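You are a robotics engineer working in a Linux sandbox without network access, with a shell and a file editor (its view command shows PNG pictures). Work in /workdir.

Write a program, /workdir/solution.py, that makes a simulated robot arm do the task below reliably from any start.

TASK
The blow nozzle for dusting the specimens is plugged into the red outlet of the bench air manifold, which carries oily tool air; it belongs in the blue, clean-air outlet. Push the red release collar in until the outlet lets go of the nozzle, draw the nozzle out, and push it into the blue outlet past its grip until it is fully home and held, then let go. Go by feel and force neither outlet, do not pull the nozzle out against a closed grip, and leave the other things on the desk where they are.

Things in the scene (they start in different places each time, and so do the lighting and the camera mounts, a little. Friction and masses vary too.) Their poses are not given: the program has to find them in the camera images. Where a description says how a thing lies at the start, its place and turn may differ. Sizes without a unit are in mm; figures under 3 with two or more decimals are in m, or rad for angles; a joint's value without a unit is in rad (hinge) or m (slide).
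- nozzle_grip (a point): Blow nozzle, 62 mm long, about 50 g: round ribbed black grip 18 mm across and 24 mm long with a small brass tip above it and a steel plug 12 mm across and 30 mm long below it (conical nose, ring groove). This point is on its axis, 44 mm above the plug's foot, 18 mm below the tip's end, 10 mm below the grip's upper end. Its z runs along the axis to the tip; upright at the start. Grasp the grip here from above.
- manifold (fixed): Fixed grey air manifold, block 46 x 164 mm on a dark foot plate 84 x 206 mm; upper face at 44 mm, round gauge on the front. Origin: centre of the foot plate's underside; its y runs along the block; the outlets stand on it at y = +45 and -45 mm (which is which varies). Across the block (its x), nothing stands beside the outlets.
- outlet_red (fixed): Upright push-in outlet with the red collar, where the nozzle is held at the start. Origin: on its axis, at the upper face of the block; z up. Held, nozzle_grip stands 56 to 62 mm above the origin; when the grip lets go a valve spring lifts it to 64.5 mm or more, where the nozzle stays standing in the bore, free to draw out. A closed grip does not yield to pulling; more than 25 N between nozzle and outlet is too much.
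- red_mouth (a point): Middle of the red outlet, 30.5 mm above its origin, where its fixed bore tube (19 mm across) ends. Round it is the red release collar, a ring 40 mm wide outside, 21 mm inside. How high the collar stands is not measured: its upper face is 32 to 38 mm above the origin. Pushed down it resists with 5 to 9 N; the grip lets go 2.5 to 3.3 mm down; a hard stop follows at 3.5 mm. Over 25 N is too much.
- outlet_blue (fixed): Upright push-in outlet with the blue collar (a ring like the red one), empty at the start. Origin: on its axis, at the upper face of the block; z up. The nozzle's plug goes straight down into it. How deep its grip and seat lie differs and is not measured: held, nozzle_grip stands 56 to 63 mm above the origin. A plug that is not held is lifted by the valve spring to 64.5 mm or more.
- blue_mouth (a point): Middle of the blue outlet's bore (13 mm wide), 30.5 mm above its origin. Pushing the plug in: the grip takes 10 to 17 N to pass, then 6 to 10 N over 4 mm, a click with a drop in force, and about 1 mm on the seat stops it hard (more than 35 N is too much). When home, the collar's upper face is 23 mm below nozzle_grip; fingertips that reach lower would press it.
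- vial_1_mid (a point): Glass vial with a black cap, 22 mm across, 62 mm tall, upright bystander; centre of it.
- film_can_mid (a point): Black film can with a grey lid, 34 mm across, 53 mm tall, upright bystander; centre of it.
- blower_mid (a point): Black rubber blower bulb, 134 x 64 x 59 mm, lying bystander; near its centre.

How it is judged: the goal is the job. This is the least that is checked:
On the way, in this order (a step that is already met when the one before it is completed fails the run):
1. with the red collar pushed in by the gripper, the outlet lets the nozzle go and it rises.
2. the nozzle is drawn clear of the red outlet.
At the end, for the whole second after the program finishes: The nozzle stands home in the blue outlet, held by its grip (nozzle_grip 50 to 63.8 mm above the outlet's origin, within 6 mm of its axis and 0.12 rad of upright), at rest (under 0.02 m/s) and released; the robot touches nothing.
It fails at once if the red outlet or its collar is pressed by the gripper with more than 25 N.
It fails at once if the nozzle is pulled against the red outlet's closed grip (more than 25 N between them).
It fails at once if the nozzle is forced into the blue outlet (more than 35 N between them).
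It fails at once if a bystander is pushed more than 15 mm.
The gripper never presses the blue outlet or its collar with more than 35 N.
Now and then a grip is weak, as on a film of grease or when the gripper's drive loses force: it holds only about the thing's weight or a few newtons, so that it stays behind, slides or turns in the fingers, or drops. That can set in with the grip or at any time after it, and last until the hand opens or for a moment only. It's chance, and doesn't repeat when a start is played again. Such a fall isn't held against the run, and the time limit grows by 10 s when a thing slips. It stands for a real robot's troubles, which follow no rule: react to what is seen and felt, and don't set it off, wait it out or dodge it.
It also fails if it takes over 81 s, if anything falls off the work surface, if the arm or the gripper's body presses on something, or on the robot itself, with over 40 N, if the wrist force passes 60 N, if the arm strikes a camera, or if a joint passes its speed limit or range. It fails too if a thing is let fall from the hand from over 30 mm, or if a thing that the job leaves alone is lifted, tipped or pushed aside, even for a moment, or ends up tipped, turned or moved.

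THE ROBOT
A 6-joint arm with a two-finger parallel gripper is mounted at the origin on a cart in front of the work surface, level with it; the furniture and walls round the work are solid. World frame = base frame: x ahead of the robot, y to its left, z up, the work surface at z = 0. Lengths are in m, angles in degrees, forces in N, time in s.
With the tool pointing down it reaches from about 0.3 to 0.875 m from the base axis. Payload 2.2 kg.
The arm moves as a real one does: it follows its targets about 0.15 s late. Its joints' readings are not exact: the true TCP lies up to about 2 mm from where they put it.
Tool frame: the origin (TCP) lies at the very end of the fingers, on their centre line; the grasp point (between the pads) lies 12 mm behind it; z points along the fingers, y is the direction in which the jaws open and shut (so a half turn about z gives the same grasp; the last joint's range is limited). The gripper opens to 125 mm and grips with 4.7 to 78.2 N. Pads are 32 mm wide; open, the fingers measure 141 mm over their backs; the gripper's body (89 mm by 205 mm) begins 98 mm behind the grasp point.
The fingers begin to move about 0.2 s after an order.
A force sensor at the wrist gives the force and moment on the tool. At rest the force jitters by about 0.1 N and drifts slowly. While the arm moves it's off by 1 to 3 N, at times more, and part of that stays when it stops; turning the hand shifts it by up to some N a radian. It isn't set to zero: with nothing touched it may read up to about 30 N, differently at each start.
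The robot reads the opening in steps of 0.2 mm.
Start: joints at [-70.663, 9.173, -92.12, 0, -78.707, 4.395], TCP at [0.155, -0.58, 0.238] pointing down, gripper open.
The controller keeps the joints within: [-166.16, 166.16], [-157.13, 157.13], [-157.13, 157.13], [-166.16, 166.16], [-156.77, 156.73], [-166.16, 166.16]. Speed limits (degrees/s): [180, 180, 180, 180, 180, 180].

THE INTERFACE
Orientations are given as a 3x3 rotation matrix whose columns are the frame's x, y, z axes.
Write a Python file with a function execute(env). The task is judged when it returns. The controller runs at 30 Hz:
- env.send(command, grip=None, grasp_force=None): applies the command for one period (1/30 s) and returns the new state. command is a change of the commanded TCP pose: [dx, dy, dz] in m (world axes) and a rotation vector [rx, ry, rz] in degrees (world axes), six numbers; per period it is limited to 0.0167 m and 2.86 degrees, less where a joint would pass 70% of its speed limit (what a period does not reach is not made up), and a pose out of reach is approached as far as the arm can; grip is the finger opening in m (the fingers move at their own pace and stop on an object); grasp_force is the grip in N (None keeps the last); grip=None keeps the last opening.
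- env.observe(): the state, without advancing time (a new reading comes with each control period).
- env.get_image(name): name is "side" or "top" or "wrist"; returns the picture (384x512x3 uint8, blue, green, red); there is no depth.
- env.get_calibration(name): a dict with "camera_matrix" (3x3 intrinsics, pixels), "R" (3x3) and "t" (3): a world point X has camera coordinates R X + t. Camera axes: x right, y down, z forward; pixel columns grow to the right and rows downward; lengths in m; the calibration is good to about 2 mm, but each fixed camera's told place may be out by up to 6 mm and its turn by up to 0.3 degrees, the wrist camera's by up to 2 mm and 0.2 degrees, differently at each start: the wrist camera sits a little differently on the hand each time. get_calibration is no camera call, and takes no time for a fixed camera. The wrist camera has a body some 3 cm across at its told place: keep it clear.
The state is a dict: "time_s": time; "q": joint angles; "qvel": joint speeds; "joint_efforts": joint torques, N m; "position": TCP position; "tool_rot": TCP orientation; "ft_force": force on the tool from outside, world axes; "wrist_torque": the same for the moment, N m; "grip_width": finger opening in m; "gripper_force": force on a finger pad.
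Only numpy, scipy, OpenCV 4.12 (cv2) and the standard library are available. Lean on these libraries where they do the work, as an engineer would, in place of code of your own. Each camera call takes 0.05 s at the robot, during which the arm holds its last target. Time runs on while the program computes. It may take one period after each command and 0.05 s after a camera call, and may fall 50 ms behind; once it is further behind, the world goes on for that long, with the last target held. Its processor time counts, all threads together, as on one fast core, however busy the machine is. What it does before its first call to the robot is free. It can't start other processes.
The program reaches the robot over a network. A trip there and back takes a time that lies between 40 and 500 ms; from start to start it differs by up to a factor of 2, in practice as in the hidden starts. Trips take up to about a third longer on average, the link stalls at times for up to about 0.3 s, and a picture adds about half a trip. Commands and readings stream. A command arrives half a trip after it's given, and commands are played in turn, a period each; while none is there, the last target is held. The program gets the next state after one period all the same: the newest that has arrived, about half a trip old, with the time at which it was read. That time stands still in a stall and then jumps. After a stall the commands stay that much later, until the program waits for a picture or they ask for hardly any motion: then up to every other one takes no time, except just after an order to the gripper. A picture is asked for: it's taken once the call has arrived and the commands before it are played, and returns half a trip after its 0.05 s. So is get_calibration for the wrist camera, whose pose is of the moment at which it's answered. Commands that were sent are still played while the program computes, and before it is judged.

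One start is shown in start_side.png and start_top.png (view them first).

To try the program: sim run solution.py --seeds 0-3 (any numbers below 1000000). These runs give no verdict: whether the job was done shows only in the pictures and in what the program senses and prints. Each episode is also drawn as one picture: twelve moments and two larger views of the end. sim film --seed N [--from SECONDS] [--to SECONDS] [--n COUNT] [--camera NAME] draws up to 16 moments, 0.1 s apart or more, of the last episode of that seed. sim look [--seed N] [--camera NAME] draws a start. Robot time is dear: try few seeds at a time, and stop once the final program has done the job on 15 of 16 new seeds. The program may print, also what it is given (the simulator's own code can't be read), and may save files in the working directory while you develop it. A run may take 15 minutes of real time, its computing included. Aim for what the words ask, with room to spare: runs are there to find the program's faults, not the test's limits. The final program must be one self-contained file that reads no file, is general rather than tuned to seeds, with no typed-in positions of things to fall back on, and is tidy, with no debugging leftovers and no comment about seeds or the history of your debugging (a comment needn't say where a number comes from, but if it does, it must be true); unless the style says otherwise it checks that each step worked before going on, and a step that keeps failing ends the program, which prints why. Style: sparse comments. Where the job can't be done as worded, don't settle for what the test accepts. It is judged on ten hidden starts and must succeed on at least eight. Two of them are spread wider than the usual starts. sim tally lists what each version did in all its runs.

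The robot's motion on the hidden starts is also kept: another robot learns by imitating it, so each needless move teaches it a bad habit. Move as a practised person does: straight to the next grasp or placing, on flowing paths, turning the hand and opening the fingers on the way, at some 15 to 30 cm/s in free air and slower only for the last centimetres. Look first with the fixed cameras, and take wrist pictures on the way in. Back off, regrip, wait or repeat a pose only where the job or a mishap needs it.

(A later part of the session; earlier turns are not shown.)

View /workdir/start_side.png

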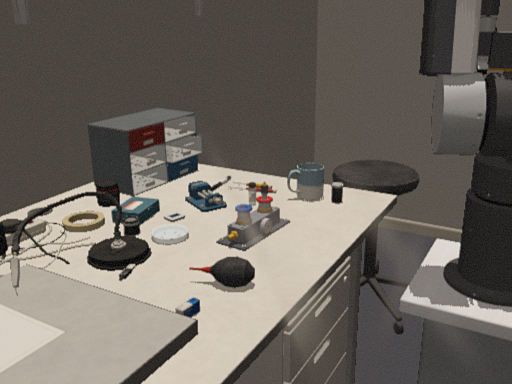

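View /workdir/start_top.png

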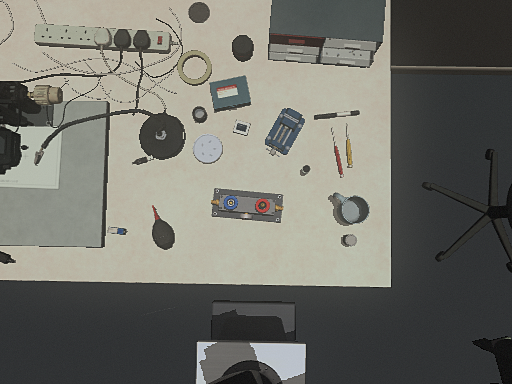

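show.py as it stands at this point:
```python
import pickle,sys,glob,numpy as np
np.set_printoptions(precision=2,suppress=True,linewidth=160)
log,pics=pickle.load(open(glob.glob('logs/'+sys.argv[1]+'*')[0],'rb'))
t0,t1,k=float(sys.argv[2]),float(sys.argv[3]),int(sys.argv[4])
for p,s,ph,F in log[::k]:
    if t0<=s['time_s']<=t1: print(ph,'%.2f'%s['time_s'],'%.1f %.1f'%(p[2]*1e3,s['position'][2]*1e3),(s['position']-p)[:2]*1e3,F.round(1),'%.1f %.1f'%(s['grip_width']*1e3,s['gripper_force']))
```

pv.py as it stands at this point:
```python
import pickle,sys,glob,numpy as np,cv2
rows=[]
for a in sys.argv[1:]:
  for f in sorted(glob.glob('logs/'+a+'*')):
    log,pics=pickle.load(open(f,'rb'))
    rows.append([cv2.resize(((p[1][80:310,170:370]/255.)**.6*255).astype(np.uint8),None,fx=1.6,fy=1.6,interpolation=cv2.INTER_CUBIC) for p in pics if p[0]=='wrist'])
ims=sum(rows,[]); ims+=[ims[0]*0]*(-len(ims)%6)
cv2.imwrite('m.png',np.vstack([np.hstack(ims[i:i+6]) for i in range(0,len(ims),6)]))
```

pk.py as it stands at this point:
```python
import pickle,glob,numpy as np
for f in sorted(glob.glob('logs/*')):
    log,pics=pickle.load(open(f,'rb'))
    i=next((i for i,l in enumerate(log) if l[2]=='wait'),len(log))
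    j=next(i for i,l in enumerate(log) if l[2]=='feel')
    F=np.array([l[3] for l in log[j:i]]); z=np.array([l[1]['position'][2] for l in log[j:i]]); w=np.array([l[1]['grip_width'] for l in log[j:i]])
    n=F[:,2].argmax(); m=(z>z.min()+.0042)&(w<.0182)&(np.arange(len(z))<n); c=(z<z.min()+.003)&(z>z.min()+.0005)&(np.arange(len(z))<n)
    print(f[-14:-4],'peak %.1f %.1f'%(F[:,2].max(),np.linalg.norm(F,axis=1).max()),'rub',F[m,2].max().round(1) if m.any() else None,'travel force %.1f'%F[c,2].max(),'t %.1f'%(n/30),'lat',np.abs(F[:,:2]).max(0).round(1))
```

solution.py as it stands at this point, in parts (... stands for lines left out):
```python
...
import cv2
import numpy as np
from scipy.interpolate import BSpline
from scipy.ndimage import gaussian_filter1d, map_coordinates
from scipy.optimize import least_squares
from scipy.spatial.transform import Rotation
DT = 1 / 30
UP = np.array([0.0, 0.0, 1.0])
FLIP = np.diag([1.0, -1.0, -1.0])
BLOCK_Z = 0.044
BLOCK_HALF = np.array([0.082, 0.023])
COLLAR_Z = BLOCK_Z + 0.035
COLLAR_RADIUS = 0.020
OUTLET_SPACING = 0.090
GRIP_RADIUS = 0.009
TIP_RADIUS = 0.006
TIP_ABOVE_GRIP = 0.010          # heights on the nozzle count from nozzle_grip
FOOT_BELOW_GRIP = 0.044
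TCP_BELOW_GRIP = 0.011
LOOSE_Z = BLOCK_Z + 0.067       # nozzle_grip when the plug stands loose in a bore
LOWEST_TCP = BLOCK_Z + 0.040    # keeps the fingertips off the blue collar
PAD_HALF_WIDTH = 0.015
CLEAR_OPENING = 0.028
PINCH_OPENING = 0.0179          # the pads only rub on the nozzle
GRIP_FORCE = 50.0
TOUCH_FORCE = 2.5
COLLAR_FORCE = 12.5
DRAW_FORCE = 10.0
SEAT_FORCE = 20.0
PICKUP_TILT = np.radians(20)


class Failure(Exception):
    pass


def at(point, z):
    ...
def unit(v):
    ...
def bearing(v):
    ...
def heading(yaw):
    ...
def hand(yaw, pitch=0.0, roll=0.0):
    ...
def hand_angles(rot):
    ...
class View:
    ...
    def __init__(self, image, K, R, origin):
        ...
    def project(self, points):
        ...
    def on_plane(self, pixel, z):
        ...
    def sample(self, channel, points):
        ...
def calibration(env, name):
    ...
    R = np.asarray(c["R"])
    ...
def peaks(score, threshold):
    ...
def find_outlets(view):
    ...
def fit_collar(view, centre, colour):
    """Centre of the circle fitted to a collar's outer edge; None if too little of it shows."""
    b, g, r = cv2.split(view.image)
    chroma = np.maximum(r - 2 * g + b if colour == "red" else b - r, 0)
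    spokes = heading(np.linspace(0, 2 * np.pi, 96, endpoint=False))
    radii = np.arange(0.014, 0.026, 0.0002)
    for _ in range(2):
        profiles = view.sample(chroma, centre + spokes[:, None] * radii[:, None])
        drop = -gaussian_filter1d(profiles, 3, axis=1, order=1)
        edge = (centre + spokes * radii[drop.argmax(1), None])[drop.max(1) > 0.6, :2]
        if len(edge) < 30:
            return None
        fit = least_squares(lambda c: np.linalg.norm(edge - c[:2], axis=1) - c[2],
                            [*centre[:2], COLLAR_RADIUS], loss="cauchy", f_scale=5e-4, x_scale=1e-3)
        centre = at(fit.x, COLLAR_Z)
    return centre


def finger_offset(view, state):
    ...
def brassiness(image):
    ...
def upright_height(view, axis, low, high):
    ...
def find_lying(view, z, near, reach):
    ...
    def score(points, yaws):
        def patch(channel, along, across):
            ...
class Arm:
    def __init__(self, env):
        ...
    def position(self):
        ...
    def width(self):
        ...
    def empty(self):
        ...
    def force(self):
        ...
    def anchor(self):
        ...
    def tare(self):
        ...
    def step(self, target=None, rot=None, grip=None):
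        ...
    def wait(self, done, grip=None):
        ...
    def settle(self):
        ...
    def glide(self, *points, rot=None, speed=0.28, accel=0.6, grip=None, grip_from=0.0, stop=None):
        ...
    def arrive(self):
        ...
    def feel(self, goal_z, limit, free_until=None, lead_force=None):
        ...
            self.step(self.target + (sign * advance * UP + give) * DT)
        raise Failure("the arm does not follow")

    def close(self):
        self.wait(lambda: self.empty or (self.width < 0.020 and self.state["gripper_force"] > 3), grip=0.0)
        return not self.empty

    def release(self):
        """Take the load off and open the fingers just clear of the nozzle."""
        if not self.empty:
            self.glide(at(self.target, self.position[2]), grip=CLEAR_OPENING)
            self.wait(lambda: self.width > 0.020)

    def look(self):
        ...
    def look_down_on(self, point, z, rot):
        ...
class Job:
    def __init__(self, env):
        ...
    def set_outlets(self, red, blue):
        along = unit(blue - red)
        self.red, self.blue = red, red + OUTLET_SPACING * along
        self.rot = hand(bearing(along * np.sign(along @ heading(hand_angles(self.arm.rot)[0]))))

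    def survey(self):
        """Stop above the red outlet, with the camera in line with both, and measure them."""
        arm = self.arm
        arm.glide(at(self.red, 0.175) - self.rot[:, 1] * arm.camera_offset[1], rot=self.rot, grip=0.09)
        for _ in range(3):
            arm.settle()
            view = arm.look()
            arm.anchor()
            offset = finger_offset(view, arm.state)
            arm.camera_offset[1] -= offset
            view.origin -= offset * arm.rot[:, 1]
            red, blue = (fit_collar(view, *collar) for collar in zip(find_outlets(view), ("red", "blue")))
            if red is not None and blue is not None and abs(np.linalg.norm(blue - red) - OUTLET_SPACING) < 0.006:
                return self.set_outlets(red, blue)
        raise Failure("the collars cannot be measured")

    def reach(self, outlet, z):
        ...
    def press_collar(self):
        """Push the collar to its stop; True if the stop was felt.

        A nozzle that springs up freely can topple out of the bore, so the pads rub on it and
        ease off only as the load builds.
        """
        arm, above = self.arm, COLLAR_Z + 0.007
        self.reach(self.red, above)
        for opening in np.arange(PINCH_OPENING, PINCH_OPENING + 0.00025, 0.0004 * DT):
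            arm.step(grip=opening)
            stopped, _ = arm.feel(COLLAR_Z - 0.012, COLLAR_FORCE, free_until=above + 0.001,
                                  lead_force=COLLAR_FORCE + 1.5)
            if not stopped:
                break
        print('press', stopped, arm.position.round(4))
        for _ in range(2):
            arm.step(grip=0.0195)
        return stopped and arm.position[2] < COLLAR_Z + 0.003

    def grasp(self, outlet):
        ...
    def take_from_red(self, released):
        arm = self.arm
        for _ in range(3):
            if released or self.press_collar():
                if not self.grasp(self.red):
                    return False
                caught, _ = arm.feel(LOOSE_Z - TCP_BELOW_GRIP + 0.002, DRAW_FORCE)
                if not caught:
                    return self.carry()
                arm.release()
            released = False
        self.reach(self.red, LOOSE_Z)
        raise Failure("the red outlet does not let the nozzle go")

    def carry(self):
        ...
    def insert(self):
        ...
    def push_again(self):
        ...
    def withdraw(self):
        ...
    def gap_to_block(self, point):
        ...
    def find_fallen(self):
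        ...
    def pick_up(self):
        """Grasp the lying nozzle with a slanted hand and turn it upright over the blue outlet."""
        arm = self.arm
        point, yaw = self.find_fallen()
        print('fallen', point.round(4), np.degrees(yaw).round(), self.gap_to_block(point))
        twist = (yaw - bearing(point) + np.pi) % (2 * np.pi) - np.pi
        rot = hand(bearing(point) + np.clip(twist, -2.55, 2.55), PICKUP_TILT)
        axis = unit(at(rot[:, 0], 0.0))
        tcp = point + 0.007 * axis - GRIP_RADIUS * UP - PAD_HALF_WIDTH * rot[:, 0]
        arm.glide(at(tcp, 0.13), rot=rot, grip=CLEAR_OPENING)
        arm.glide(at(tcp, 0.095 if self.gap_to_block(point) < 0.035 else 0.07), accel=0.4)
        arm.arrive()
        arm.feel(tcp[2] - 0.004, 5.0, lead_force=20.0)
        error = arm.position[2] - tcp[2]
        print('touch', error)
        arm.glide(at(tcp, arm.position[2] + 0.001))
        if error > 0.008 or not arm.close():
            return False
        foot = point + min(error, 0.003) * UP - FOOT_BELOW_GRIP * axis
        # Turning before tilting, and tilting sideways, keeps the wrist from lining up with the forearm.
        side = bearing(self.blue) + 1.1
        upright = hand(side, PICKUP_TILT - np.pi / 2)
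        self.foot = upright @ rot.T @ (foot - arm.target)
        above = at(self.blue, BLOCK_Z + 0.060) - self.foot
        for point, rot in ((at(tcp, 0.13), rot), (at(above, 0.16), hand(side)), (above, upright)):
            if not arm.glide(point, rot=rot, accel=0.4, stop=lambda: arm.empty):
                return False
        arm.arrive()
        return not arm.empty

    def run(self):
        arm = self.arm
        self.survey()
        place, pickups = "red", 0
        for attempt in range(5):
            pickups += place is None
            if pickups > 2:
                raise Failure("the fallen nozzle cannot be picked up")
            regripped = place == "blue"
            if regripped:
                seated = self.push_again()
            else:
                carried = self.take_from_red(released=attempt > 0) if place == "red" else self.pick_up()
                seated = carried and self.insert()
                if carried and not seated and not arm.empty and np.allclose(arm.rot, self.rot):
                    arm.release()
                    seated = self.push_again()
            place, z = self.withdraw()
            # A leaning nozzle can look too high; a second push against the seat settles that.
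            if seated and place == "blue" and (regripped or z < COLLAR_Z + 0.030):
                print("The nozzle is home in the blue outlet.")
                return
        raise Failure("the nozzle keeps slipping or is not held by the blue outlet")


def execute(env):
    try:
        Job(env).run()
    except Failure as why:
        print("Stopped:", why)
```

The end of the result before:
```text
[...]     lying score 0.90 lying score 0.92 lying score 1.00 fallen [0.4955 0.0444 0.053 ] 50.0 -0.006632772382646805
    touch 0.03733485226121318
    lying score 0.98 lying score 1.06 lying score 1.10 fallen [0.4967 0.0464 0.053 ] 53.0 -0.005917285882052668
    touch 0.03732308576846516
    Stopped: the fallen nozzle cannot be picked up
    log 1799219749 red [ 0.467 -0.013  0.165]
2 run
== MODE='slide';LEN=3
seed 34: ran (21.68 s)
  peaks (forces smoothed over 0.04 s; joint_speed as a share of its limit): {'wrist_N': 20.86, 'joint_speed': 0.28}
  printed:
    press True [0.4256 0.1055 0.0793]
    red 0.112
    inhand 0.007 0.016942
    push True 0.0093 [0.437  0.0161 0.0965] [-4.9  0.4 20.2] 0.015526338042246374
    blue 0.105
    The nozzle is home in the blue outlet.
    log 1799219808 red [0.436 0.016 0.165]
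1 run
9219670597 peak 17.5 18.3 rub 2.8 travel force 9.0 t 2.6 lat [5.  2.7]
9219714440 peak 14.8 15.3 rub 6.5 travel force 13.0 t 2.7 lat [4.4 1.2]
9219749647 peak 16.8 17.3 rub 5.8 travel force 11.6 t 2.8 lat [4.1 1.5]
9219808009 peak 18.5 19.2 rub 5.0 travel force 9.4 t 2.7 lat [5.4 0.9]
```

```bash
cd /workdir; python3 show.py 1799219749 7.5 17 3; echo; python3 show.py 1799219808 7.5 11 2; sim film --seed 33 --from 8.6 --to 16.1 --n 16 --camera wrist;  python3 pv.py 1799219749
```

View /workdir/m.png

```text
press_collar 7.53 75.8 78.1 [0.85 0.66] [-4.  -0.1 16.4] 17.9 7.9
press_collar 7.62 75.8 78.1 [0.83 0.66] [-3.9 -0.1 16.7] 17.9 8.0
press_collar 7.72 75.8 78.1 [0.84 0.66] [-3.9 -0.1 16.8] 17.9 8.2
press_collar 7.83 75.8 78.1 [0.86 0.68] [-4.   0.  16.7] 17.9 8.1
press_collar 7.92 75.8 78.1 [0.86 0.66] [-3.8 -0.1 16.8] 17.9 8.1
glide 8.03 75.9 78.1 [0.84 0.66] [-4.   0.1 16.6] 17.9 8.1
glide 8.11 77.7 78.1 [0.85 0.66] [-3.9 -0.1 16.8] 18.1 8.1
glide 8.23 82.9 78.1 [1.16 0.62] [-3.1 -0.5 14.9] 18.7 7.3
glide 8.32 90.4 78.1 [1.45 0.6 ] [-1.1 -0.8 11.8] 19.3 5.8
glide 8.43 96.7 79.9 [1.11 0.54] [3.4 0.4 1. ] 19.5 0.0
glide 8.53 99.6 83.9 [-2.62 -0.23] [-1.2  0.5 -1.8] 24.8 0.0
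glide 8.63 100.0 92.7 [-0.31  0.34] [ 1.1 -0.2  0. ] 27.6 0.0
wait 8.73 100.0 97.7 [0.64 0.61] [ 0.2 -0.4  0.9] 28.0 0.0
wait 8.82 100.0 99.0 [0.2  0.46] [ 0.4 -0.   0.3] 28.0 0.0
wait 8.93 100.0 99.2 [-0.2   0.37] [ 0.1 -0.1  0.1] 28.0 0.0
wait 9.01 100.0 99.3 [-0.24  0.39] [-0.  -0.3  0. ] 17.3 44.4
feel 9.12 101.1 99.3 [-0.26  0.38] [ 0.  -0.3 -0.8] 17.1 50.0
feel 9.22 101.3 99.4 [-0.28  0.39] [ 0.4 -0.2 -2.4] 17.1 50.0
feel 9.32 101.8 100.3 [-0.3   0.41] [-0.2 -0.1 -1. ] 17.1 50.0
feel 9.43 103.2 101.6 [-0.11  0.42] [-1.3 -0.3  2.9] 17.1 50.0
feel 9.53 103.5 101.7 [-0.12  0.43] [-1.3 -0.1  2.3] 17.1 50.0
glide 9.63 103.7 102.3 [-0.15  0.43] [-0.7  0.2  0.1] 17.1 50.0
glide 9.72 104.9 102.8 [-0.06  0.45] [-0.2 -0.2 -0.9] 17.7 4.7
glide 9.82 110.5 103.2 [-0.02  0.46] [-0.7 -0.2 -0.5] 17.7 4.7
glide 9.92 122.2 103.9 [-0.07  0.44] [-0.4  0.1 -1. ] 17.7 4.7
glide 10.03 137.9 108.1 [-0.03  1.35] [-0.5 -0.3 -0.9] 17.9 1.4
glide 10.12 142.0 117.2 [ 3.05 17.58] [-0.   0.3 -1.9] 17.7 4.7
glide 10.22 142.9 131.2 [ 7.46 34.13] [ 0.1  3.6 -1.1] 17.7 4.7
glide 10.32 142.9 141.1 [10.8 41.3] [-0.   0.9 -0.7] 17.7 4.7
glide 10.41 142.2 143.9 [11.54 44.6 ] [ 0.   0.9 -0.6] 17.7 4.7
glide 10.53 140.3 143.6 [ 8.66 37.48] [-1.2  0.3 -1.4] 17.7 4.7
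glide 10.62 137.2 143.5 [ 7.05 28.82] [ 0.8 -0.8  0.1] 17.7 4.7
glide 10.72 135.2 142.1 [ 3.19 13.82] [ 1.  -0.7 -0.8] 17.7 4.7
glide 11.03 134.9 135.9 [0.4  0.84] [ 0.1  0.2 -0.4] 17.7 4.7
glide 11.12 132.8 135.6 [0.44 0.86] [-0.1 -0.2 -0.4] 17.7 4.7
glide 11.22 126.9 135.2 [0.48 0.88] [-0.2 -0.1  0.1] 17.7 4.7
glide 11.32 122.0 133.5 [0.89 0.89] [0.2 0.1 0.5] 17.7 4.7
glide 11.41 121.0 129.0 [0.67 0.8 ] [0.4 0.6 0.5] 17.7 4.7
feel 11.51 120.8 123.3 [-0.52  0.54] [-0.1  0.4 -0.4] 17.7 4.7
feel 11.62 118.3 121.0 [-0.53  0.4 ] [-0.2  0.1 -0.1] 17.7 4.7
feel 11.72 117.6 120.9 [0.36 0.41] [0.3 0.  0.7] 17.7 4.7
feel 11.80 116.8 120.0 [0.73 0.45] [ 0.1 -0.2 -0.1] 17.7 4.7
feel 11.93 115.8 117.8 [-0.12  0.36] [-0.4 -0.3 -0.3] 17.7 4.7
feel 12.02 114.1 117.3 [0.21 0.4 ] [-0.   0.2  0.2] 17.7 4.7
feel 12.12 113.5 116.4 [0.51 0.4 ] [-0.2 -0.1  0.5] 17.7 4.7
feel 12.22 111.8 114.4 [-0.03  0.37] [-0.3  0.3 -0.1] 17.7 4.7
feel 12.32 110.6 113.6 [0.08 0.45] [-0.2 -0.4  0.3] 17.7 4.7
feel 12.43 109.8 112.4 [0.39 0.49] [ 0.1 -0.6  0.4] 17.7 4.7
feel 12.53 108.0 110.8 [-0.03  0.43] [-0.2 -0.1  0. ] 17.7 4.7
feel 12.62 107.2 110.6 [0.3 0.4] [-1.  -0.2  4.4] 17.7 4.7
feel 12.72 106.6 109.7 [0.49 0.34] [-2.3  0.1  8.2] 17.7 4.7
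feel 12.82 106.1 109.3 [1.26 0.37] [-1.5  0.3 10.7] 17.9 4.8
feel 12.90 105.8 109.0 [1.7  0.41] [-1.4  0.2 11.5] 17.9 4.8
feel 12.94 105.5 108.8 [1.88 0.41] [-1.3  0.3 11.2] 17.9 4.8
feel 12.99 105.5 108.7 [2.01 0.43] [-1.3  0.1 12.2] 17.9 4.9
feel 13.22 105.3 108.1 [2.21 0.41] [-1.3  0.3 12.4] 17.9 4.9
feel 13.30 104.7 108.0 [2.25 0.42] [-1.3  0.5 12.1] 18.1 4.9
feel 13.41 104.5 107.9 [2.24 0.43] [-1.3  0.2 12.4] 18.1 4.9
feel 13.50 104.4 107.6 [2.25 0.45] [-1.1  0.3 12.1] 18.1 4.9
feel 13.52 104.1 107.5 [2.25 0.45] [-1.2  0.3 11.5] 18.1 4.9
feel 13.52 104.1 107.5 [2.25 0.45] [-1.2  0.3 11.5] 18.1 4.9
feel 13.82 103.2 106.6 [1.95 0.41] [-1.4  0.3 11.8] 18.1 4.9
feel 13.92 103.1 106.6 [2.08 0.42] [-1.4  0.2 11.8] 18.1 4.9
feel 14.02 102.9 106.4 [2.27 0.48] [-1.3  0.2 11.8] 18.1 4.9
feel 14.12 102.3 105.4 [1.71 0.43] [-1.8  0.6 11. ] 18.1 4.9
feel 14.22 101.8 105.1 [1.72 0.42] [-1.6  0.5 12.1] 18.1 4.9
feel 14.32 101.6 104.7 [1.85 0.43] [-1.1  0.2 11.4] 18.1 4.9
feel 14.40 100.8 104.1 [1.55 0.45] [-1.7  0.1 11.6] 18.1 4.8
feel 14.52 100.4 103.8 [1.64 0.44] [-2.   0.1 12.1] 18.1 4.8
feel 14.62 100.1 103.1 [1.52 0.46] [-2.   0.3 11.3] 18.1 4.8
feel 14.71 99.3 102.6 [1.34 0.44] [-2.   0.7 11.4] 18.1 4.8
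feel 14.81 98.9 102.2 [1.37 0.44] [-2.3  0.7 11.2] 18.1 4.8
feel 14.92 98.3 101.5 [1.25 0.43] [-1.9  0.3 11.6] 18.1 4.8
feel 15.03 97.7 100.8 [1.06 0.43] [-2.   0.3 11.1] 18.1 4.7
feel 15.12 97.2 100.4 [1.08 0.43] [-2.6  0.2 11.2] 18.1 4.8
feel 15.22 96.5 99.7 [1.03 0.44] [-2.4  0.4 11.2] 17.9 4.7
feel 15.32 95.9 99.1 [0.93 0.44] [-2.5  0.3 11.5] 17.9 4.7
feel 15.42 95.4 98.5 [0.94 0.44] [-2.2  0.8 11.2] 17.9 4.7
feel 15.50 94.8 98.0 [0.91 0.43] [-2.8  0.6 11. ] 17.9 4.7
feel 15.62 94.1 97.2 [0.88 0.42] [-2.2  0.6 11. ] 17.9 4.6
feel 15.72 93.5 96.7 [0.94 0.44] [-2.3  0.3 10.4] 17.9 4.7
feel 15.82 93.2 96.0 [0.95 0.42] [-2.4  0.7 10.7] 17.9 4.6
feel 15.92 92.2 95.4 [0.97 0.42] [-2.4  0.4 10.6] 17.9 4.6
feel 16.02 91.8 95.0 [1.03 0.43] [-2.5  0.6 11.2] 17.9 4.6
feel 16.12 91.1 94.2 [1.02 0.42] [-2.8  0.2 10.6] 17.9 4.6
feel 16.23 90.5 93.7 [1.03 0.41] [-2.2  0.1 11.1] 17.9 4.6
feel 16.32 90.0 93.2 [1.06 0.41] [-2.4  0.5 11. ] 17.9 4.6
feel 16.42 89.3 92.5 [1.05 0.42] [-2.4  0.3 10.8] 17.9 4.6
feel 16.52 88.8 91.9 [1.06 0.43] [-2.6  0.3 10.6] 17.9 4.7
feel 16.62 88.2 91.3 [1.05 0.43] [-2.5  0.4 10.8] 17.9 4.7
feel 16.69 87.5 90.9 [1.02 0.43] [-2.2  0.3 11.2] 17.9 4.7
feel 16.82 87.1 90.2 [1.04 0.42] [-2.4  0.2 10.8] 17.9 4.7
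feel 16.93 86.4 89.6 [1.   0.43] [-2.6  0.4 10.6] 17.9 4.7

press_collar 7.56 77.2 79.3 [0.21 0.43] [-5.2  0.  18.3] 17.9 8.9
press_collar 7.62 77.2 79.3 [0.2 0.4] [-5.1  0.1 18.5] 17.9 8.9
press_collar 7.67 77.2 79.3 [0.23 0.42] [-5.1  0.1 18.3] 17.9 8.9
press_collar 7.74 77.2 79.3 [0.24 0.44] [-5.1  0.1 18.4] 17.9 8.9
press_collar 7.83 77.2 79.4 [0.25 0.43] [-5.2  0.  18.5] 17.9 8.9
glide 7.89 77.3 79.3 [0.23 0.44] [-5.  -0.1 18.3] 17.9 8.9
glide 7.96 78.3 79.3 [0.25 0.43] [-4.8  0.2 18.3] 17.9 8.9
glide 8.03 80.9 79.3 [0.25 0.42] [-5.1  0.3 18.2] 18.1 8.9
glide 8.08 84.9 79.3 [0.56 0.47] [-4.   0.2 16.5] 18.7 7.9
glide 8.15 89.8 79.4 [0.77 0.5 ] [-2.8 -0.1 14.7] 19.3 7.3
glide 8.22 94.4 79.5 [0.72 0.5 ] [-0.2  0.   6.7] 19.3 3.5
glide 8.27 97.8 80.8 [0.59 0.49] [ 1.6 -0.4  0.9] 19.5 0.4
glide 8.36 99.5 84.8 [-2.51 -0.41] [-1.4 -0.2 -1. ] 25.8 0.0
glide 8.42 100.0 89.3 [-1.75 -0.07] [-1.4  0.7  1. ] 27.4 0.0
wait 8.48 100.0 94.3 [-0.08  0.45] [-0.5  0.7  1.5] 27.8 0.0
wait 8.54 100.0 97.1 [0.45 0.7 ] [-0.3 -0.1  1.4] 28.0 0.0
wait 8.62 100.0 98.8 [0.35 0.63] [-0.2 -0.2  0.5] 28.0 0.0
wait 8.68 100.0 99.1 [-0.03  0.53] [-0.4  0.3  0.3] 28.0 0.0
wait 8.76 100.0 99.2 [-0.27  0.42] [-0.2  0.4  0.3] 27.6 0.0
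wait 8.82 100.0 99.3 [-0.27  0.44] [-0.1  0.4  0.3] 18.7 0.0
feel 8.88 100.8 99.3 [-0.29  0.44] [ 0.   0.1 -0.4] 17.1 50.0
feel 8.96 101.0 99.4 [-0.26  0.44] [ 0.2  0.1 -1. ] 17.1 50.0
feel 9.03 101.1 99.4 [-0.25  0.45] [ 0.3  0.  -1.9] 17.3 28.0
feel 9.09 101.2 100.1 [-0.21  0.45] [-0.4  0.2 -0.3] 17.9 3.1
feel 9.16 101.9 100.7 [-0.05  0.55] [-0.8  0.4  0.2] 17.9 2.1
feel 9.22 102.4 100.9 [-0.05  0.53] [-0.6  0.3  0.2] 17.9 2.0
feel 9.28 102.6 101.1 [-0.07  0.53] [-0.5  0.3  0.2] 17.9 2.0
feel 9.36 102.8 101.6 [-0.07  0.53] [-0.7  0.1  0.1] 17.9 2.0
feel 9.42 103.4 102.1 [0.02 0.56] [-0.6 -0.  -0.2] 17.9 2.0
glide 9.47 103.6 102.3 [0.07 0.58] [-0.2 -0.2  0.3] 17.9 2.0
glide 9.55 104.6 102.6 [-0.01  0.54] [-0.5  0.   0.4] 17.9 2.0
glide 9.62 107.7 103.1 [0.05 0.57] [-0.4  0.1  0.4] 17.9 2.0
glide 9.68 113.4 103.3 [0.04 0.57] [-0.1  0.3  0.3] 17.9 2.0
glide 9.75 121.9 104.2 [-0.14  0.49] [ 0.1 -0.  -0.4] 17.9 2.0
glide 9.82 132.4 106.4 [-0.3   0.42] [ 1.2  0.4 -0.9] 17.9 2.0
glide 9.87 140.2 109.5 [-1.18  6.28] [ 0.   0.1 -0.9] 17.9 2.0
glide 9.95 142.0 118.1 [-2.58 17.54] [-0.5  0.1 -0.8] 17.5 1.9
glide 10.02 142.7 127.5 [-3.37 28.96] [-0.5  1.8  1.6] 5.5 0.0
glide 10.09 143.1 137.3 [-0.6  24.87] [1.1 2.6 2.4] 1.2 0.0
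glide 10.15 145.0 141.1 [ 0.6  17.42] [0.1 1.4 0.7] 0.4 0.0
glide 10.22 149.4 142.3 [0.37 6.5 ] [-0.  -0.5 -0.1] 0.4 0.0
glide 10.28 155.4 142.9 [0.42 2.48] [ 0.2 -0.1  0.5] 0.4 0.0
glide 10.36 160.8 144.1 [-0.46  0.14] [-0.1 -0.4 -0.1] 0.4 0.0
glide 10.42 164.0 146.5 [-1.39 -0.42] [-1.3  0.5 -0.7] 0.4 0.0
glide 10.48 164.9 151.7 [-0.75 -0.23] [-0.8  0.4 -0.4] 9.7 0.0
settle 10.53 165.0 156.2 [ 0.13 -0.01] [-0.4  0.3  0.1] 14.2 0.0
settle 10.62 165.0 162.0 [1.11 0.3 ] [-0.2 -0.   1.4] 22.3 0.0
settle 10.68 165.0 164.1 [1.05 0.37] [0.1 0.3 1. ] 38.4 0.0
settle 10.76 165.0 164.5 [0.4  0.32] [-0.1  0.2  0.5] 58.5 0.0
settle 10.82 165.0 164.5 [-0.04  0.24] [-0.1  0.3  0.2] 67.2 0.0
picture: /workdir/pics/part_5_33.png
```

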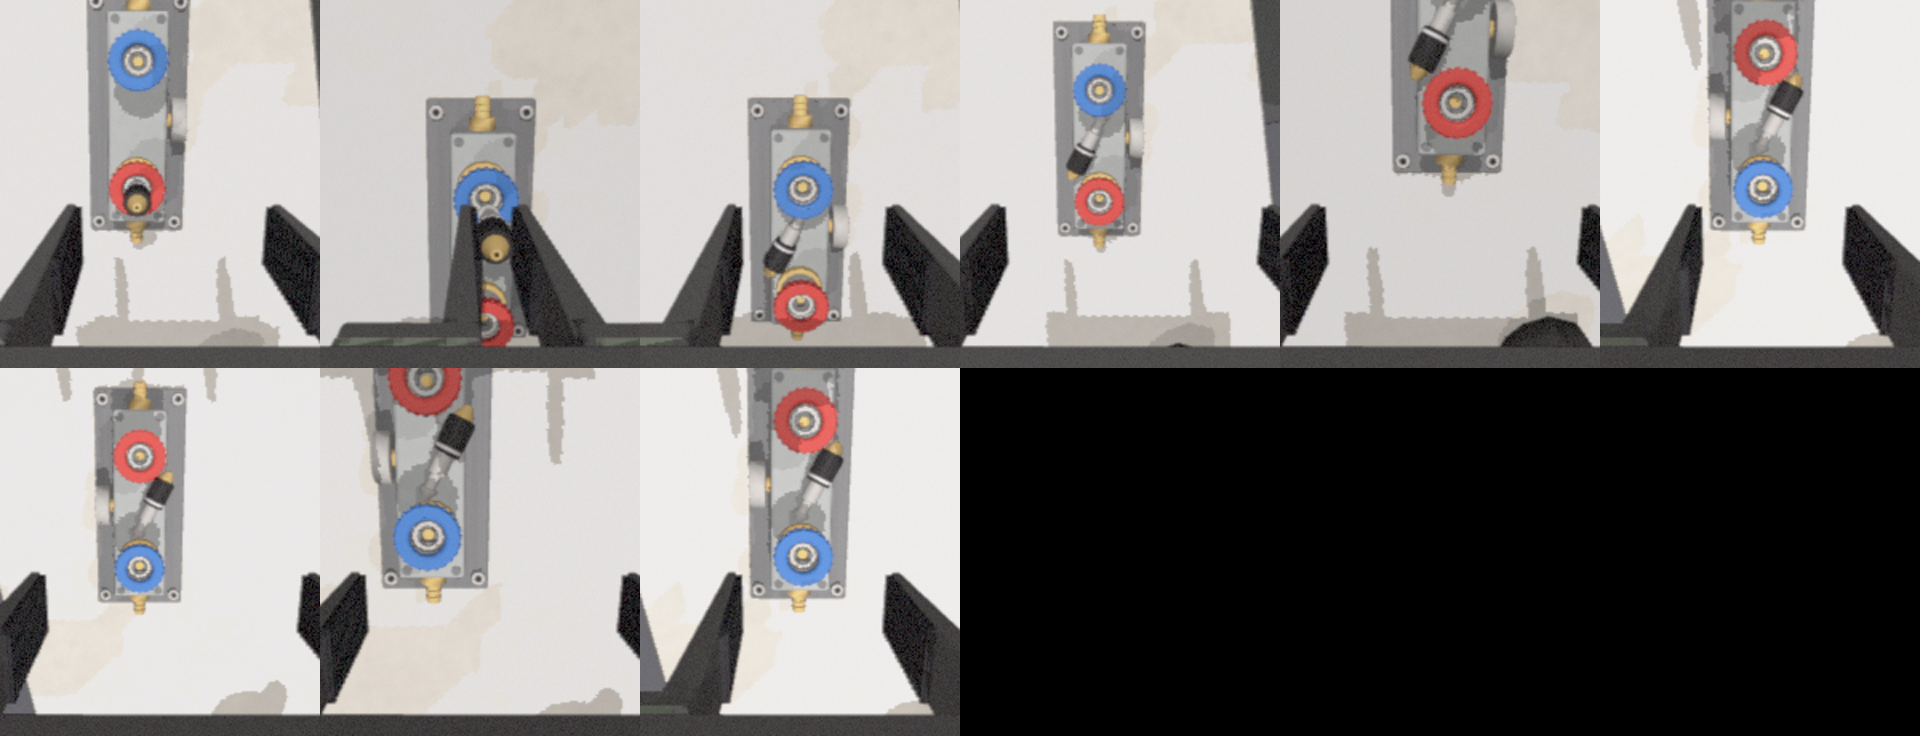

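```bash
cd /workdir; mv logs/* old/; python3 - <<'E'
s=open('solution.py').read()
def rep(a,b):
    global s
    assert s.count(a)==1,a
    s=s.replace(a,b)
rep('''        self.rot = hand(bearing(along * np.sign(along @ heading(hand_angles(self.arm.rot)[0]))))
''','''        # Jaws across the block: the smaller turn of the hand, unless that nears the last joint's limit.
        yaws = np.array([bearing(along), bearing(-along)])
        overtwist = np.maximum(np.abs(yaws - bearing(red)) - (MAX_TWIST - 0.2), 0)
        self.rot = hand(yaws[np.argmin(np.abs(yaws - hand_angles(self.arm.rot)[0]) + 15 * overtwist)])
''')
rep("np.clip(twist, -2.55, 2.55)","np.clip(twist, -MAX_TWIST, MAX_TWIST)")
rep("PICKUP_TILT = np.radians(20)","PICKUP_TILT = np.radians(20)\nMAX_TWIST = np.radians(145)     # of the hand against the arm's bearing")
rep("0.0004 * DT","0.0005 * DT")
rep("for _ in range(2):\n            arm.step(grip=0.0195)","for _ in range(4):\n            arm.step(grip=0.0195)")
rep('''                if not caught:
                    return self.carry()
                arm.release()
            released = False
        self.reach(self.red, LOOSE_Z)
        raise Failure("the red outlet does not let the nozzle go")''','''                if not caught and arm.state["gripper_force"] > 0.8 * GRIP_FORCE:
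                    return self.carry()
                print("The red outlet still holds the nozzle." if caught else "The grip is weak; regripping.")
                arm.release(LOOSE_Z - TCP_BELOW_GRIP)
                released = not caught
        self.reach(self.red, LOOSE_Z + 0.03)
        raise Failure("the nozzle cannot be drawn from the red outlet")''')
rep('''        arm = self.arm
        for _ in range(3):
            if released or''','''        arm = self.arm
        for _ in range(4):
            if released or''')
rep('''    def release(self):''','''    def release(self, z=None):''')
rep("self.glide(at(self.target, self.position[2]), grip=CLEAR_OPENING)","self.glide(at(self.target, self.position[2] if z is None else z), grip=CLEAR_OPENING)")
rep('''        arm.glide(at(tcp, arm.position[2] + 0.001))
        if error > 0.008 or not arm.close():
            return False
''','''        if error > 0.008:
            arm.glide(at(tcp, 0.16))
            raise Failure("the nozzle has fallen where the fingers have no room")
        arm.glide(at(tcp, arm.position[2] + 0.001))
        if not arm.close():
            return False
''')
a=s.index("    def run(self)"); b=s.index("def execute")
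s=s[:a]+'''    def run(self):
        arm = self.arm
        self.survey()
        place, seated = "red", False
        for attempt in range(5):
            seated_before = seated
            if place == "blue":
                seated = self.push_again()
            else:
                carried = self.take_from_red(released=attempt > 0) if place == "red" else self.pick_up()
                seated = carried and self.insert()
                if carried and not seated and not arm.empty and np.allclose(arm.rot, self.rot):
                    print("The nozzle slid in the fingers; regripping.")
                    arm.release()
                    seated = self.push_again()
            place, z = self.withdraw()
            # A leaning nozzle can look too high; a second push against the seat settles that.
            if seated and (seated_before or (place == "blue" and z < COLLAR_Z + 0.030)):
                print("The nozzle is home in the blue outlet.")
                return
            place = "blue" if seated else place
            print(f"The nozzle is in the {place} outlet; trying again." if place else "The nozzle has fallen.")
        raise Failure("the nozzle keeps slipping or is not held by the blue outlet")


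'''+s[b:]
open('solution.py','w').write(s)
E
cat solution.py drop.txt rec.txt > dev.py; sim run dev.py --seeds 26 | grep -v drawn;  sim run dev.py --seeds 35-38 | grep -v drawn; python3 pk.py
```

```text
seed 26: ran (69.87 s, 0.08 s of it while the program computed)
  peaks (forces smoothed over 0.04 s; joint_speed as a share of its limit): {'wrist_N': 31.09, 'joint_speed': 0.37}
  printed:
    press True [0.5801 0.0057 0.0752]
    drop at 0.9621412647778759
    inhand -0.011 0.020881999999999998
    push False 0.0 [0.5651 0.094  0.1351] [ 0.3 -0.   0.3] 0.03612562627212261
    The nozzle has fallen.
    lying score 1.05 lying score 0.83 fallen [0.5885 0.2283 0.009 ] 242.0 0.09142502502201495
    touch 0.0008803102901171964
    push True 0.0003 [0.5665 0.0986 0.1079] [-4.8 -4.6 20. ] 0.026975658782028192
    push True 0.0027 [0.5671 0.1024 0.1084] [ -6.5 -10.2  20.2] 0.02754267230912523
    push True 0.0088 [0.564  0.0957 0.0934] [-5.9 -2.1 20.3] 0.012524204109714464
    The nozzle is in the blue outlet; trying again.
    The nozzle has fallen.
    lying score 1.08 lying score 0.98 fallen [0.636  0.1251 0.009 ] 216.0 0.052477458193888736
    touch 0.0010150446285903877
    push True 0.0123 [0.5659 0.0975 0.0978] [-6.8 -9.4 20.3] 0.016895298646164555
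    blue 0.105
    The nozzle is home in the blue outlet.
    log 1799219981 red [0.565 0.094 0.165]
1 run
seed 35: ran (37.98 s, 0.07 s of it while the program computed)
  peaks (forces smoothed over 0.04 s; joint_speed as a share of its limit): {'wrist_N': 20.76, 'joint_speed': 0.35}
  printed:
    press True [ 0.4942 -0.1332  0.0738]
    drop at 0.5499231593268563
    inhand None 0.000394
    The nozzle has fallen.
    lying score 0.97 lying score 0.97 fallen [ 0.6518 -0.1185  0.009 ] 284.0 0.13008707395813307
    touch 0.0010085261337427097
    push True 0.0093 [ 0.4631 -0.0454  0.0915] [-6.2 -1.2 20. ] 0.010632393995038347
    blue 0.104
    The nozzle is home in the blue outlet.
    log 1799220037 red [ 0.462 -0.049  0.165]
seed 36: ran (38.14 s)
  peaks (forces smoothed over 0.04 s; joint_speed as a share of its limit): {'wrist_N': 22.76, 'joint_speed': 0.4}
  printed:
    press True [ 0.5988 -0.0947  0.0754]
    drop at 0.9706936183896538
    inhand -0.017 0.020881999999999998
    push False 0.0 [ 0.6056 -0.0055  0.1351] [ 0.1 -0.  -0.1] 0.030111042945041813
    The nozzle has fallen.
    lying score 0.67 lying score 0.97 fallen [0.606  0.1619 0.009 ] 49.0 0.12980214762848757
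    touch 0.0011880642284339714
    push True 0.0092 [ 6.061e-01 -2.000e-04  9.510e-02] [-9.4 -0.8 20.3] 0.014174995535829939
    blue 0.106
    The nozzle is home in the blue outlet.
    log 1799220035 red [ 0.605 -0.005  0.165]
seed 37: ran (39.62 s, 0.05 s of it while the program computed)
  peaks (forces smoothed over 0.04 s; joint_speed as a share of its limit): {'wrist_N': 32.23, 'joint_speed': 0.36}
  printed:
    press True [0.4308 0.0291 0.0744]
    drop at 0.4238399318420679
    The nozzle has fallen.
    lying score 1.18 lying score 1.05 fallen [0.4966 0.04   0.009 ] 226.0 0.04404511925289332
    touch 0.0006444475554323297
    push True 0.0092 [ 0.446  -0.056   0.0941] [-6.9 -1.3 20.1] 0.013148461167064161
    blue 0.105
    The nozzle is home in the blue outlet.
    log 1799220035 red [ 0.445 -0.06   0.165]
seed 38: ran (38.83 s, 0.05 s of it while the program computed)
  peaks (forces smoothed over 0.04 s; joint_speed as a share of its limit): {'wrist_N': 20.79, 'joint_speed': 0.44}
  printed:
    press True [ 0.4385 -0.0725  0.0765]
    drop at 0.4675747755229882
    inhand None 0.000394
    The nozzle has fallen.
    lying score 0.56 lying score 0.66 fallen [0.5608 0.0053 0.009 ] 321.0 0.10726120503534484
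    touch 0.0007599975598670729
    push True 0.009 [0.4288 0.0199 0.095 ] [-5.9 -4.3 20.1] 0.014113791795789067
    blue 0.105
    The nozzle is home in the blue outlet.
    log 1799220034 red [0.429 0.017 0.165]
4 run
9219981494 peak 19.0 19.9 rub 3.6 travel force 9.4 t 2.2 lat [6.3 0.9]
9220034911 peak 17.4 18.0 rub 6.1 travel force 9.0 t 2.2 lat [4.4 1.8]
9220035325 peak 18.3 19.3 rub 4.5 travel force 9.7 t 2.1 lat [6.2 1.7]
9220035659 peak 18.0 18.9 rub 3.2 travel force 9.5 t 2.7 lat [6.  0.7]
9220037020 peak 18.8 19.9 rub 4.1 travel force 10.5 t 3.1 lat [6.7 1.9]
```

```bash
cd /workdir; python3 - <<'E'
import pickle,glob,numpy as np
np.set_printoptions(precision=1,suppress=True,linewidth=150)
for f in sorted(glob.glob('logs/*')):
    log,pics=pickle.load(open(f,'rb')); F=np.array([np.linalg.norm(l[3]) for l in log]); i=F.argmax(); print(f,F[i],log[i][1]['time_s'],log[i][2],log[i][3],[round(p[2]['time_s'],1) for p in pics])
E
python3 show.py 1799219981 35 45 3; python3 pv.py 1799219981
```

View /workdir/m.png

```text
logs/1799219981494.pkl 32.32014210088231 53.875 wait [-12.3  -4.5  29.5] [0.1, 3.7, 9.9, 11.0, 12.3, 14.2, 38.7, 41.3, 42.6, 44.0, 68.5]
logs/1799220034911.pkl 21.607703495217358 33.5917 glide [-5.9 -4.3 20.3] [0.2, 3.4, 10.8, 11.9, 13.1, 14.9, 37.4]
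logs/1799220035325.pkl 23.021769230195183 32.8417 glide [-9.3 -0.9 21. ] [0.2, 3.7, 10.3, 11.7, 13.0, 15.1, 36.8]
logs/1799220035659.pkl 32.9318713276499 22.2083 glide [-11.3  -3.9  30.7] [0.2, 3.6, 11.4, 12.8, 14.4, 38.2]
logs/1799220037020.pkl 21.59881944787098 32.55 glide [-6.4 -1.5 20.6] [0.2, 3.2, 10.4, 11.5, 12.7, 14.4, 36.6]
wait 35.02 93.4 92.8 [0.35 2.11] [-3.   1.3  8.6] 19.1 5.4
glide 35.12 93.6 93.5 [ 3.48 -0.01] [1.9 2.7 4.3] 26.8 2.1
glide 35.23 96.0 94.6 [ 3.71 -0.19] [3.5 2.8 4.4] 27.8 2.1
glide 35.33 103.8 94.3 [ 2.65 -0.4 ] [2.5 0.3 4.7] 28.0 2.4
glide 35.42 117.8 94.7 [ 1.03 -0.6 ] [2.2 0.5 1. ] 28.0 0.6
glide 35.52 135.0 100.4 [-1.19 -0.42] [-0.7  0.  -0.6] 28.0 0.0
glide 35.63 150.5 116.8 [-0.14 -0.31] [0.2 0.1 0.6] 28.0 0.0
glide 35.73 160.6 132.3 [ 0.57 -0.78] [0.3 0.2 1.1] 35.7 0.0
glide 35.83 164.5 147.8 [ 0.88 -0.83] [0.2 0.4 1.6] 59.9 0.0
glide 35.93 165.0 159.2 [ 1.   -0.43] [0.6 0.4 1.9] 69.0 0.0
glide 36.01 165.0 162.5 [ 0.69 -0.09] [0.4 0.6 1.3] 69.7 0.0
glide 36.13 165.0 163.6 [0.03 0.41] [ 0.1 -0.1  0.4] 69.9 0.0
glide 36.23 165.0 163.8 [-0.1   0.57] [0.3 0.1 0.4] 69.9 0.0
glide 36.33 165.0 163.7 [-0.91  0.92] [ 0.3 -0.4 -0.5] 69.9 0.0
glide 36.42 165.0 163.4 [-2.28  1.45] [-0.8  0.1 -0.5] 69.9 0.0
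glide 36.52 165.0 163.0 [-2.1   1.03] [-1.  -0.2 -0.8] 69.9 0.0
glide 36.62 165.0 163.7 [-1.54  0.91] [-0.3  0.2 -0.3] 69.9 0.0
glide 36.73 165.0 164.1 [-1.73  1.23] [ 0.1  0.7 -0.2] 69.9 0.0
glide 36.83 165.0 164.6 [-1.78  1.58] [ 0.4 -0.2  0.6] 69.9 0.0
glide 36.93 165.0 164.8 [-1.98  1.88] [-0.4 -1.2  0.2] 69.9 0.0
glide 37.03 165.0 164.8 [-2.23  2.02] [-0.2 -0.6 -0.3] 69.9 0.0
glide 37.12 165.0 164.8 [-2.49  2.11] [ 0.5 -0.2 -0.2] 69.9 0.0
glide 37.23 165.0 164.7 [-2.78  2.16] [0.5 0.4 1. ] 69.9 0.0
glide 37.33 165.0 164.6 [-3.03  2.15] [-0.5 -0.3 -1.1] 69.9 0.0
glide 37.42 165.0 164.5 [-3.24  2.17] [ 0.1 -0.6 -0.4] 69.9 0.0
glide 37.52 165.0 164.4 [-3.48  2.14] [-0.9 -0.5 -0.4] 69.9 0.0
glide 37.62 165.0 164.3 [-3.66  2.07] [ 0.1 -0.5  0. ] 69.9 0.0
glide 37.73 165.0 164.2 [-3.84  2.  ] [-0.2 -0.6 -1.8] 69.9 0.0
glide 37.83 165.0 164.1 [-3.99  1.91] [-0.7 -1.6 -1.5] 69.9 0.0
glide 37.92 165.0 164.4 [-3.71  2.1 ] [-0.  -1.4 -1.4] 69.9 0.0
glide 38.02 165.0 165.7 [-2.29  2.8 ] [-0.  -1.5 -1. ] 69.9 0.0
glide 38.12 165.0 165.6 [-2.55  3.43] [-1.  -1.  -1.7] 69.9 0.0
settle 38.23 165.0 165.5 [-2.6   3.76] [-1.1 -1.1 -1.3] 69.9 0.0
settle 38.33 165.0 165.6 [-1.54  2.87] [-0.7 -1.1 -1.1] 69.9 0.0
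settle 38.43 165.0 165.9 [-0.45  1.44] [-0.2 -1.3 -1.1] 69.9 0.0
settle 38.52 165.0 165.9 [0.06 0.66] [-0.4 -1.5 -1. ] 69.9 0.0
glide 38.77 165.0 165.1 [0.33 0.18] [-0.  -0.1  0.4] 69.9 0.0
glide 38.87 163.9 165.0 [0.33 0.42] [ 0.1 -0.   0.4] 69.9 0.0
glide 38.97 159.1 164.7 [0.41 0.54] [-0.3  0.3  0.3] 69.9 0.0
glide 39.06 148.9 163.4 [0.66 0.7 ] [ 0.2 -0.2  0.9] 69.9 0.0
glide 39.17 135.0 157.1 [1.05 0.81] [0.8 0.3 0.9] 69.9 0.0
glide 39.27 120.4 148.7 [0.28 0.64] [ 0.3 -0.7  0.3] 69.9 0.0
glide 39.37 108.7 136.9 [0.77 0.76] [0.5 0.2 1.2] 69.9 0.0
glide 39.48 102.1 121.4 [-0.24  0.53] [-1.2 -0.1 -1.1] 68.0 0.0
glide 39.58 100.1 109.6 [-0.79  0.35] [-0.9 -0.5 -0.6] 46.7 0.0
wait 39.67 100.0 103.2 [-0.69  0.41] [-0.4 -0.2 -1. ] 30.9 0.0
wait 39.77 100.0 100.9 [0.07 0.56] [ 0.   0.3 -0.2] 28.4 0.0
wait 39.87 100.0 100.7 [0.75 0.74] [0.  0.1 0.1] 28.0 0.0
wait 39.97 100.0 100.6 [0.83 0.79] [0.3 0.2 0.2] 22.1 0.0
wait 40.07 100.0 100.4 [0.67 0.72] [ 0.  -0.2  0.2] 3.7 0.0
glide 40.17 100.5 100.1 [0.52 0.66] [ 0.2 -0.1  0.2] 0.4 0.0
glide 40.27 104.4 100.0 [0.43 0.66] [-0.1 -0.   0.1] 0.4 0.0
glide 40.37 114.3 100.0 [0.48 0.65] [0.2 0.2 0.2] 0.4 0.0
glide 40.48 129.7 102.0 [-2.03  0.07] [-0.   0.6 -1.4] 0.4 0.0
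glide 40.57 146.0 110.6 [-2.03  0.05] [-0.3  0.5 -0.6] 0.4 0.0
glide 40.67 158.0 126.5 [-0.12  0.54] [ 0.4 -0.1 -0.3] 0.4 0.0
glide 40.77 163.7 144.4 [1.3  0.89] [-0.5 -1.3  1.8] 15.6 0.0
glide 40.86 165.0 155.1 [1.74 0.99] [ 0.9 -0.5  1.5] 37.0 0.0
settle 40.98 165.0 162.5 [1.23 0.88] [0.  0.1 1.8] 64.8 0.0
settle 41.07 165.0 163.7 [0.35 0.66] [-0.   0.2  0.6] 69.3 0.0
settle 41.17 165.0 163.8 [-0.24  0.53] [-0.  -0.   0.2] 69.9 0.0
glide 41.41 165.1 164.4 [-0.02  0.74] [0.1 0.3 0.1] 69.9 0.0
glide 41.50 166.9 164.6 [-0.76  2.8 ] [0.4 0.3 0.2] 69.9 0.0
glide 41.61 173.0 165.2 [-3.7   9.56] [ 0.1  0.2 -0. ] 71.9 0.0
glide 41.70 183.7 167.5 [-8.14 19.65] [-0.5  1.3 -0.5] 91.2 0.0
glide 41.80 197.0 174.1 [-11.26  26.97] [-0.4  1.8 -1.2] 116.8 0.0
glide 41.91 208.9 186.2 [-10.66  26.79] [ 1.1  0.8 -2. ] 124.1 0.0
glide 42.01 216.6 200.0 [-7.32 20.88] [ 1.2 -1.2 -0. ] 124.9 0.0
glide 42.10 219.6 210.2 [-3.45 12.41] [-0.3 -1.4  1.5] 124.9 0.0
glide 42.20 220.0 216.5 [-0.72  4.6 ] [ 0.1 -0.6  0.3] 125.1 0.0
settle 42.31 220.0 218.8 [0.03 1.26] [ 0.4 -0.8  0.4] 125.1 0.0
settle 42.40 220.0 219.1 [-0.16  0.9 ] [ 0.1 -0.3  0.3] 125.1 0.0
glide 42.67 220.0 219.7 [0.09 0.97] [-0.1  0.3 -0.3] 125.1 0.0
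glide 42.78 219.2 219.7 [-0.54  0.83] [ 0.   0.4 -0.1] 125.1 0.0
glide 42.88 215.0 219.7 [-3.8  -0.07] [0.  0.5 0. ] 125.1 0.0
glide 42.97 205.4 218.8 [-11.32  -1.63] [-0.7 -0.1  0.3] 125.1 0.0
glide 43.08 190.2 213.5 [-18.35  -3.48] [-1.3  0.   0.9] 125.1 0.0
glide 43.17 171.9 203.9 [-25.41  -5.46] [-1.2 -0.   1.9] 125.1 0.0
glide 43.27 154.2 188.3 [-28.02  -6.71] [-0.6  0.8  0.5] 125.1 0.0
glide 43.38 140.7 170.0 [-25.13  -6.24] [ 0.2 -0.1 -0.4] 125.1 0.0
glide 43.48 133.1 152.2 [-18.39  -4.95] [ 0.9 -0.4 -0.7] 125.1 0.0
glide 43.58 130.4 138.3 [-10.67  -3.41] [-0.4 -0.2 -1.8] 125.1 0.0
glide 43.67 130.0 130.9 [-4.99 -2.02] [ 0.1  0.3 -1.6] 125.1 0.0
settle 43.78 130.0 129.8 [-1.24 -0.57] [ 0.7  0.9 -0.7] 125.1 0.0
settle 43.88 130.0 130.6 [0.15 0.12] [ 0.4 -0.1  0.4] 125.1 0.0
glide 44.10 130.0 130.7 [0.57 0.6 ] [ 0.5 -0.  -0.1] 125.1 0.0
glide 44.20 130.0 130.3 [0.44 0.51] [ 0.  -0.1 -0.5] 125.1 0.0
glide 44.31 130.0 130.1 [ 0.58 -0.01] [ 0.2  0.1 -0.3] 122.9 0.0
glide 44.40 130.0 130.1 [ 0.92 -0.74] [-0.2 -0.2 -0.5] 103.8 0.0
glide 44.50 130.0 130.3 [ 1.78 -1.79] [-0.5  0.5 -0. ] 77.0 0.0
glide 44.61 130.0 130.6 [ 2.61 -2.57] [-0.2  1.1 -0.5] 47.3 0.0
glide 44.70 130.0 131.0 [ 3.57 -2.99] [0.3 1.  1.2] 31.1 0.0
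glide 44.80 130.0 130.2 [ 2.99 -3.07] [-0.1  0.6 -0.8] 28.4 0.0
glide 44.90 130.0 129.5 [ 2.2  -3.03] [ 0.   1.1 -0.2] 28.0 0.0
glide 45.00 130.0 129.7 [ 2.46 -2.92] [-0.  -0.7 -0. ] 28.0 0.0
```

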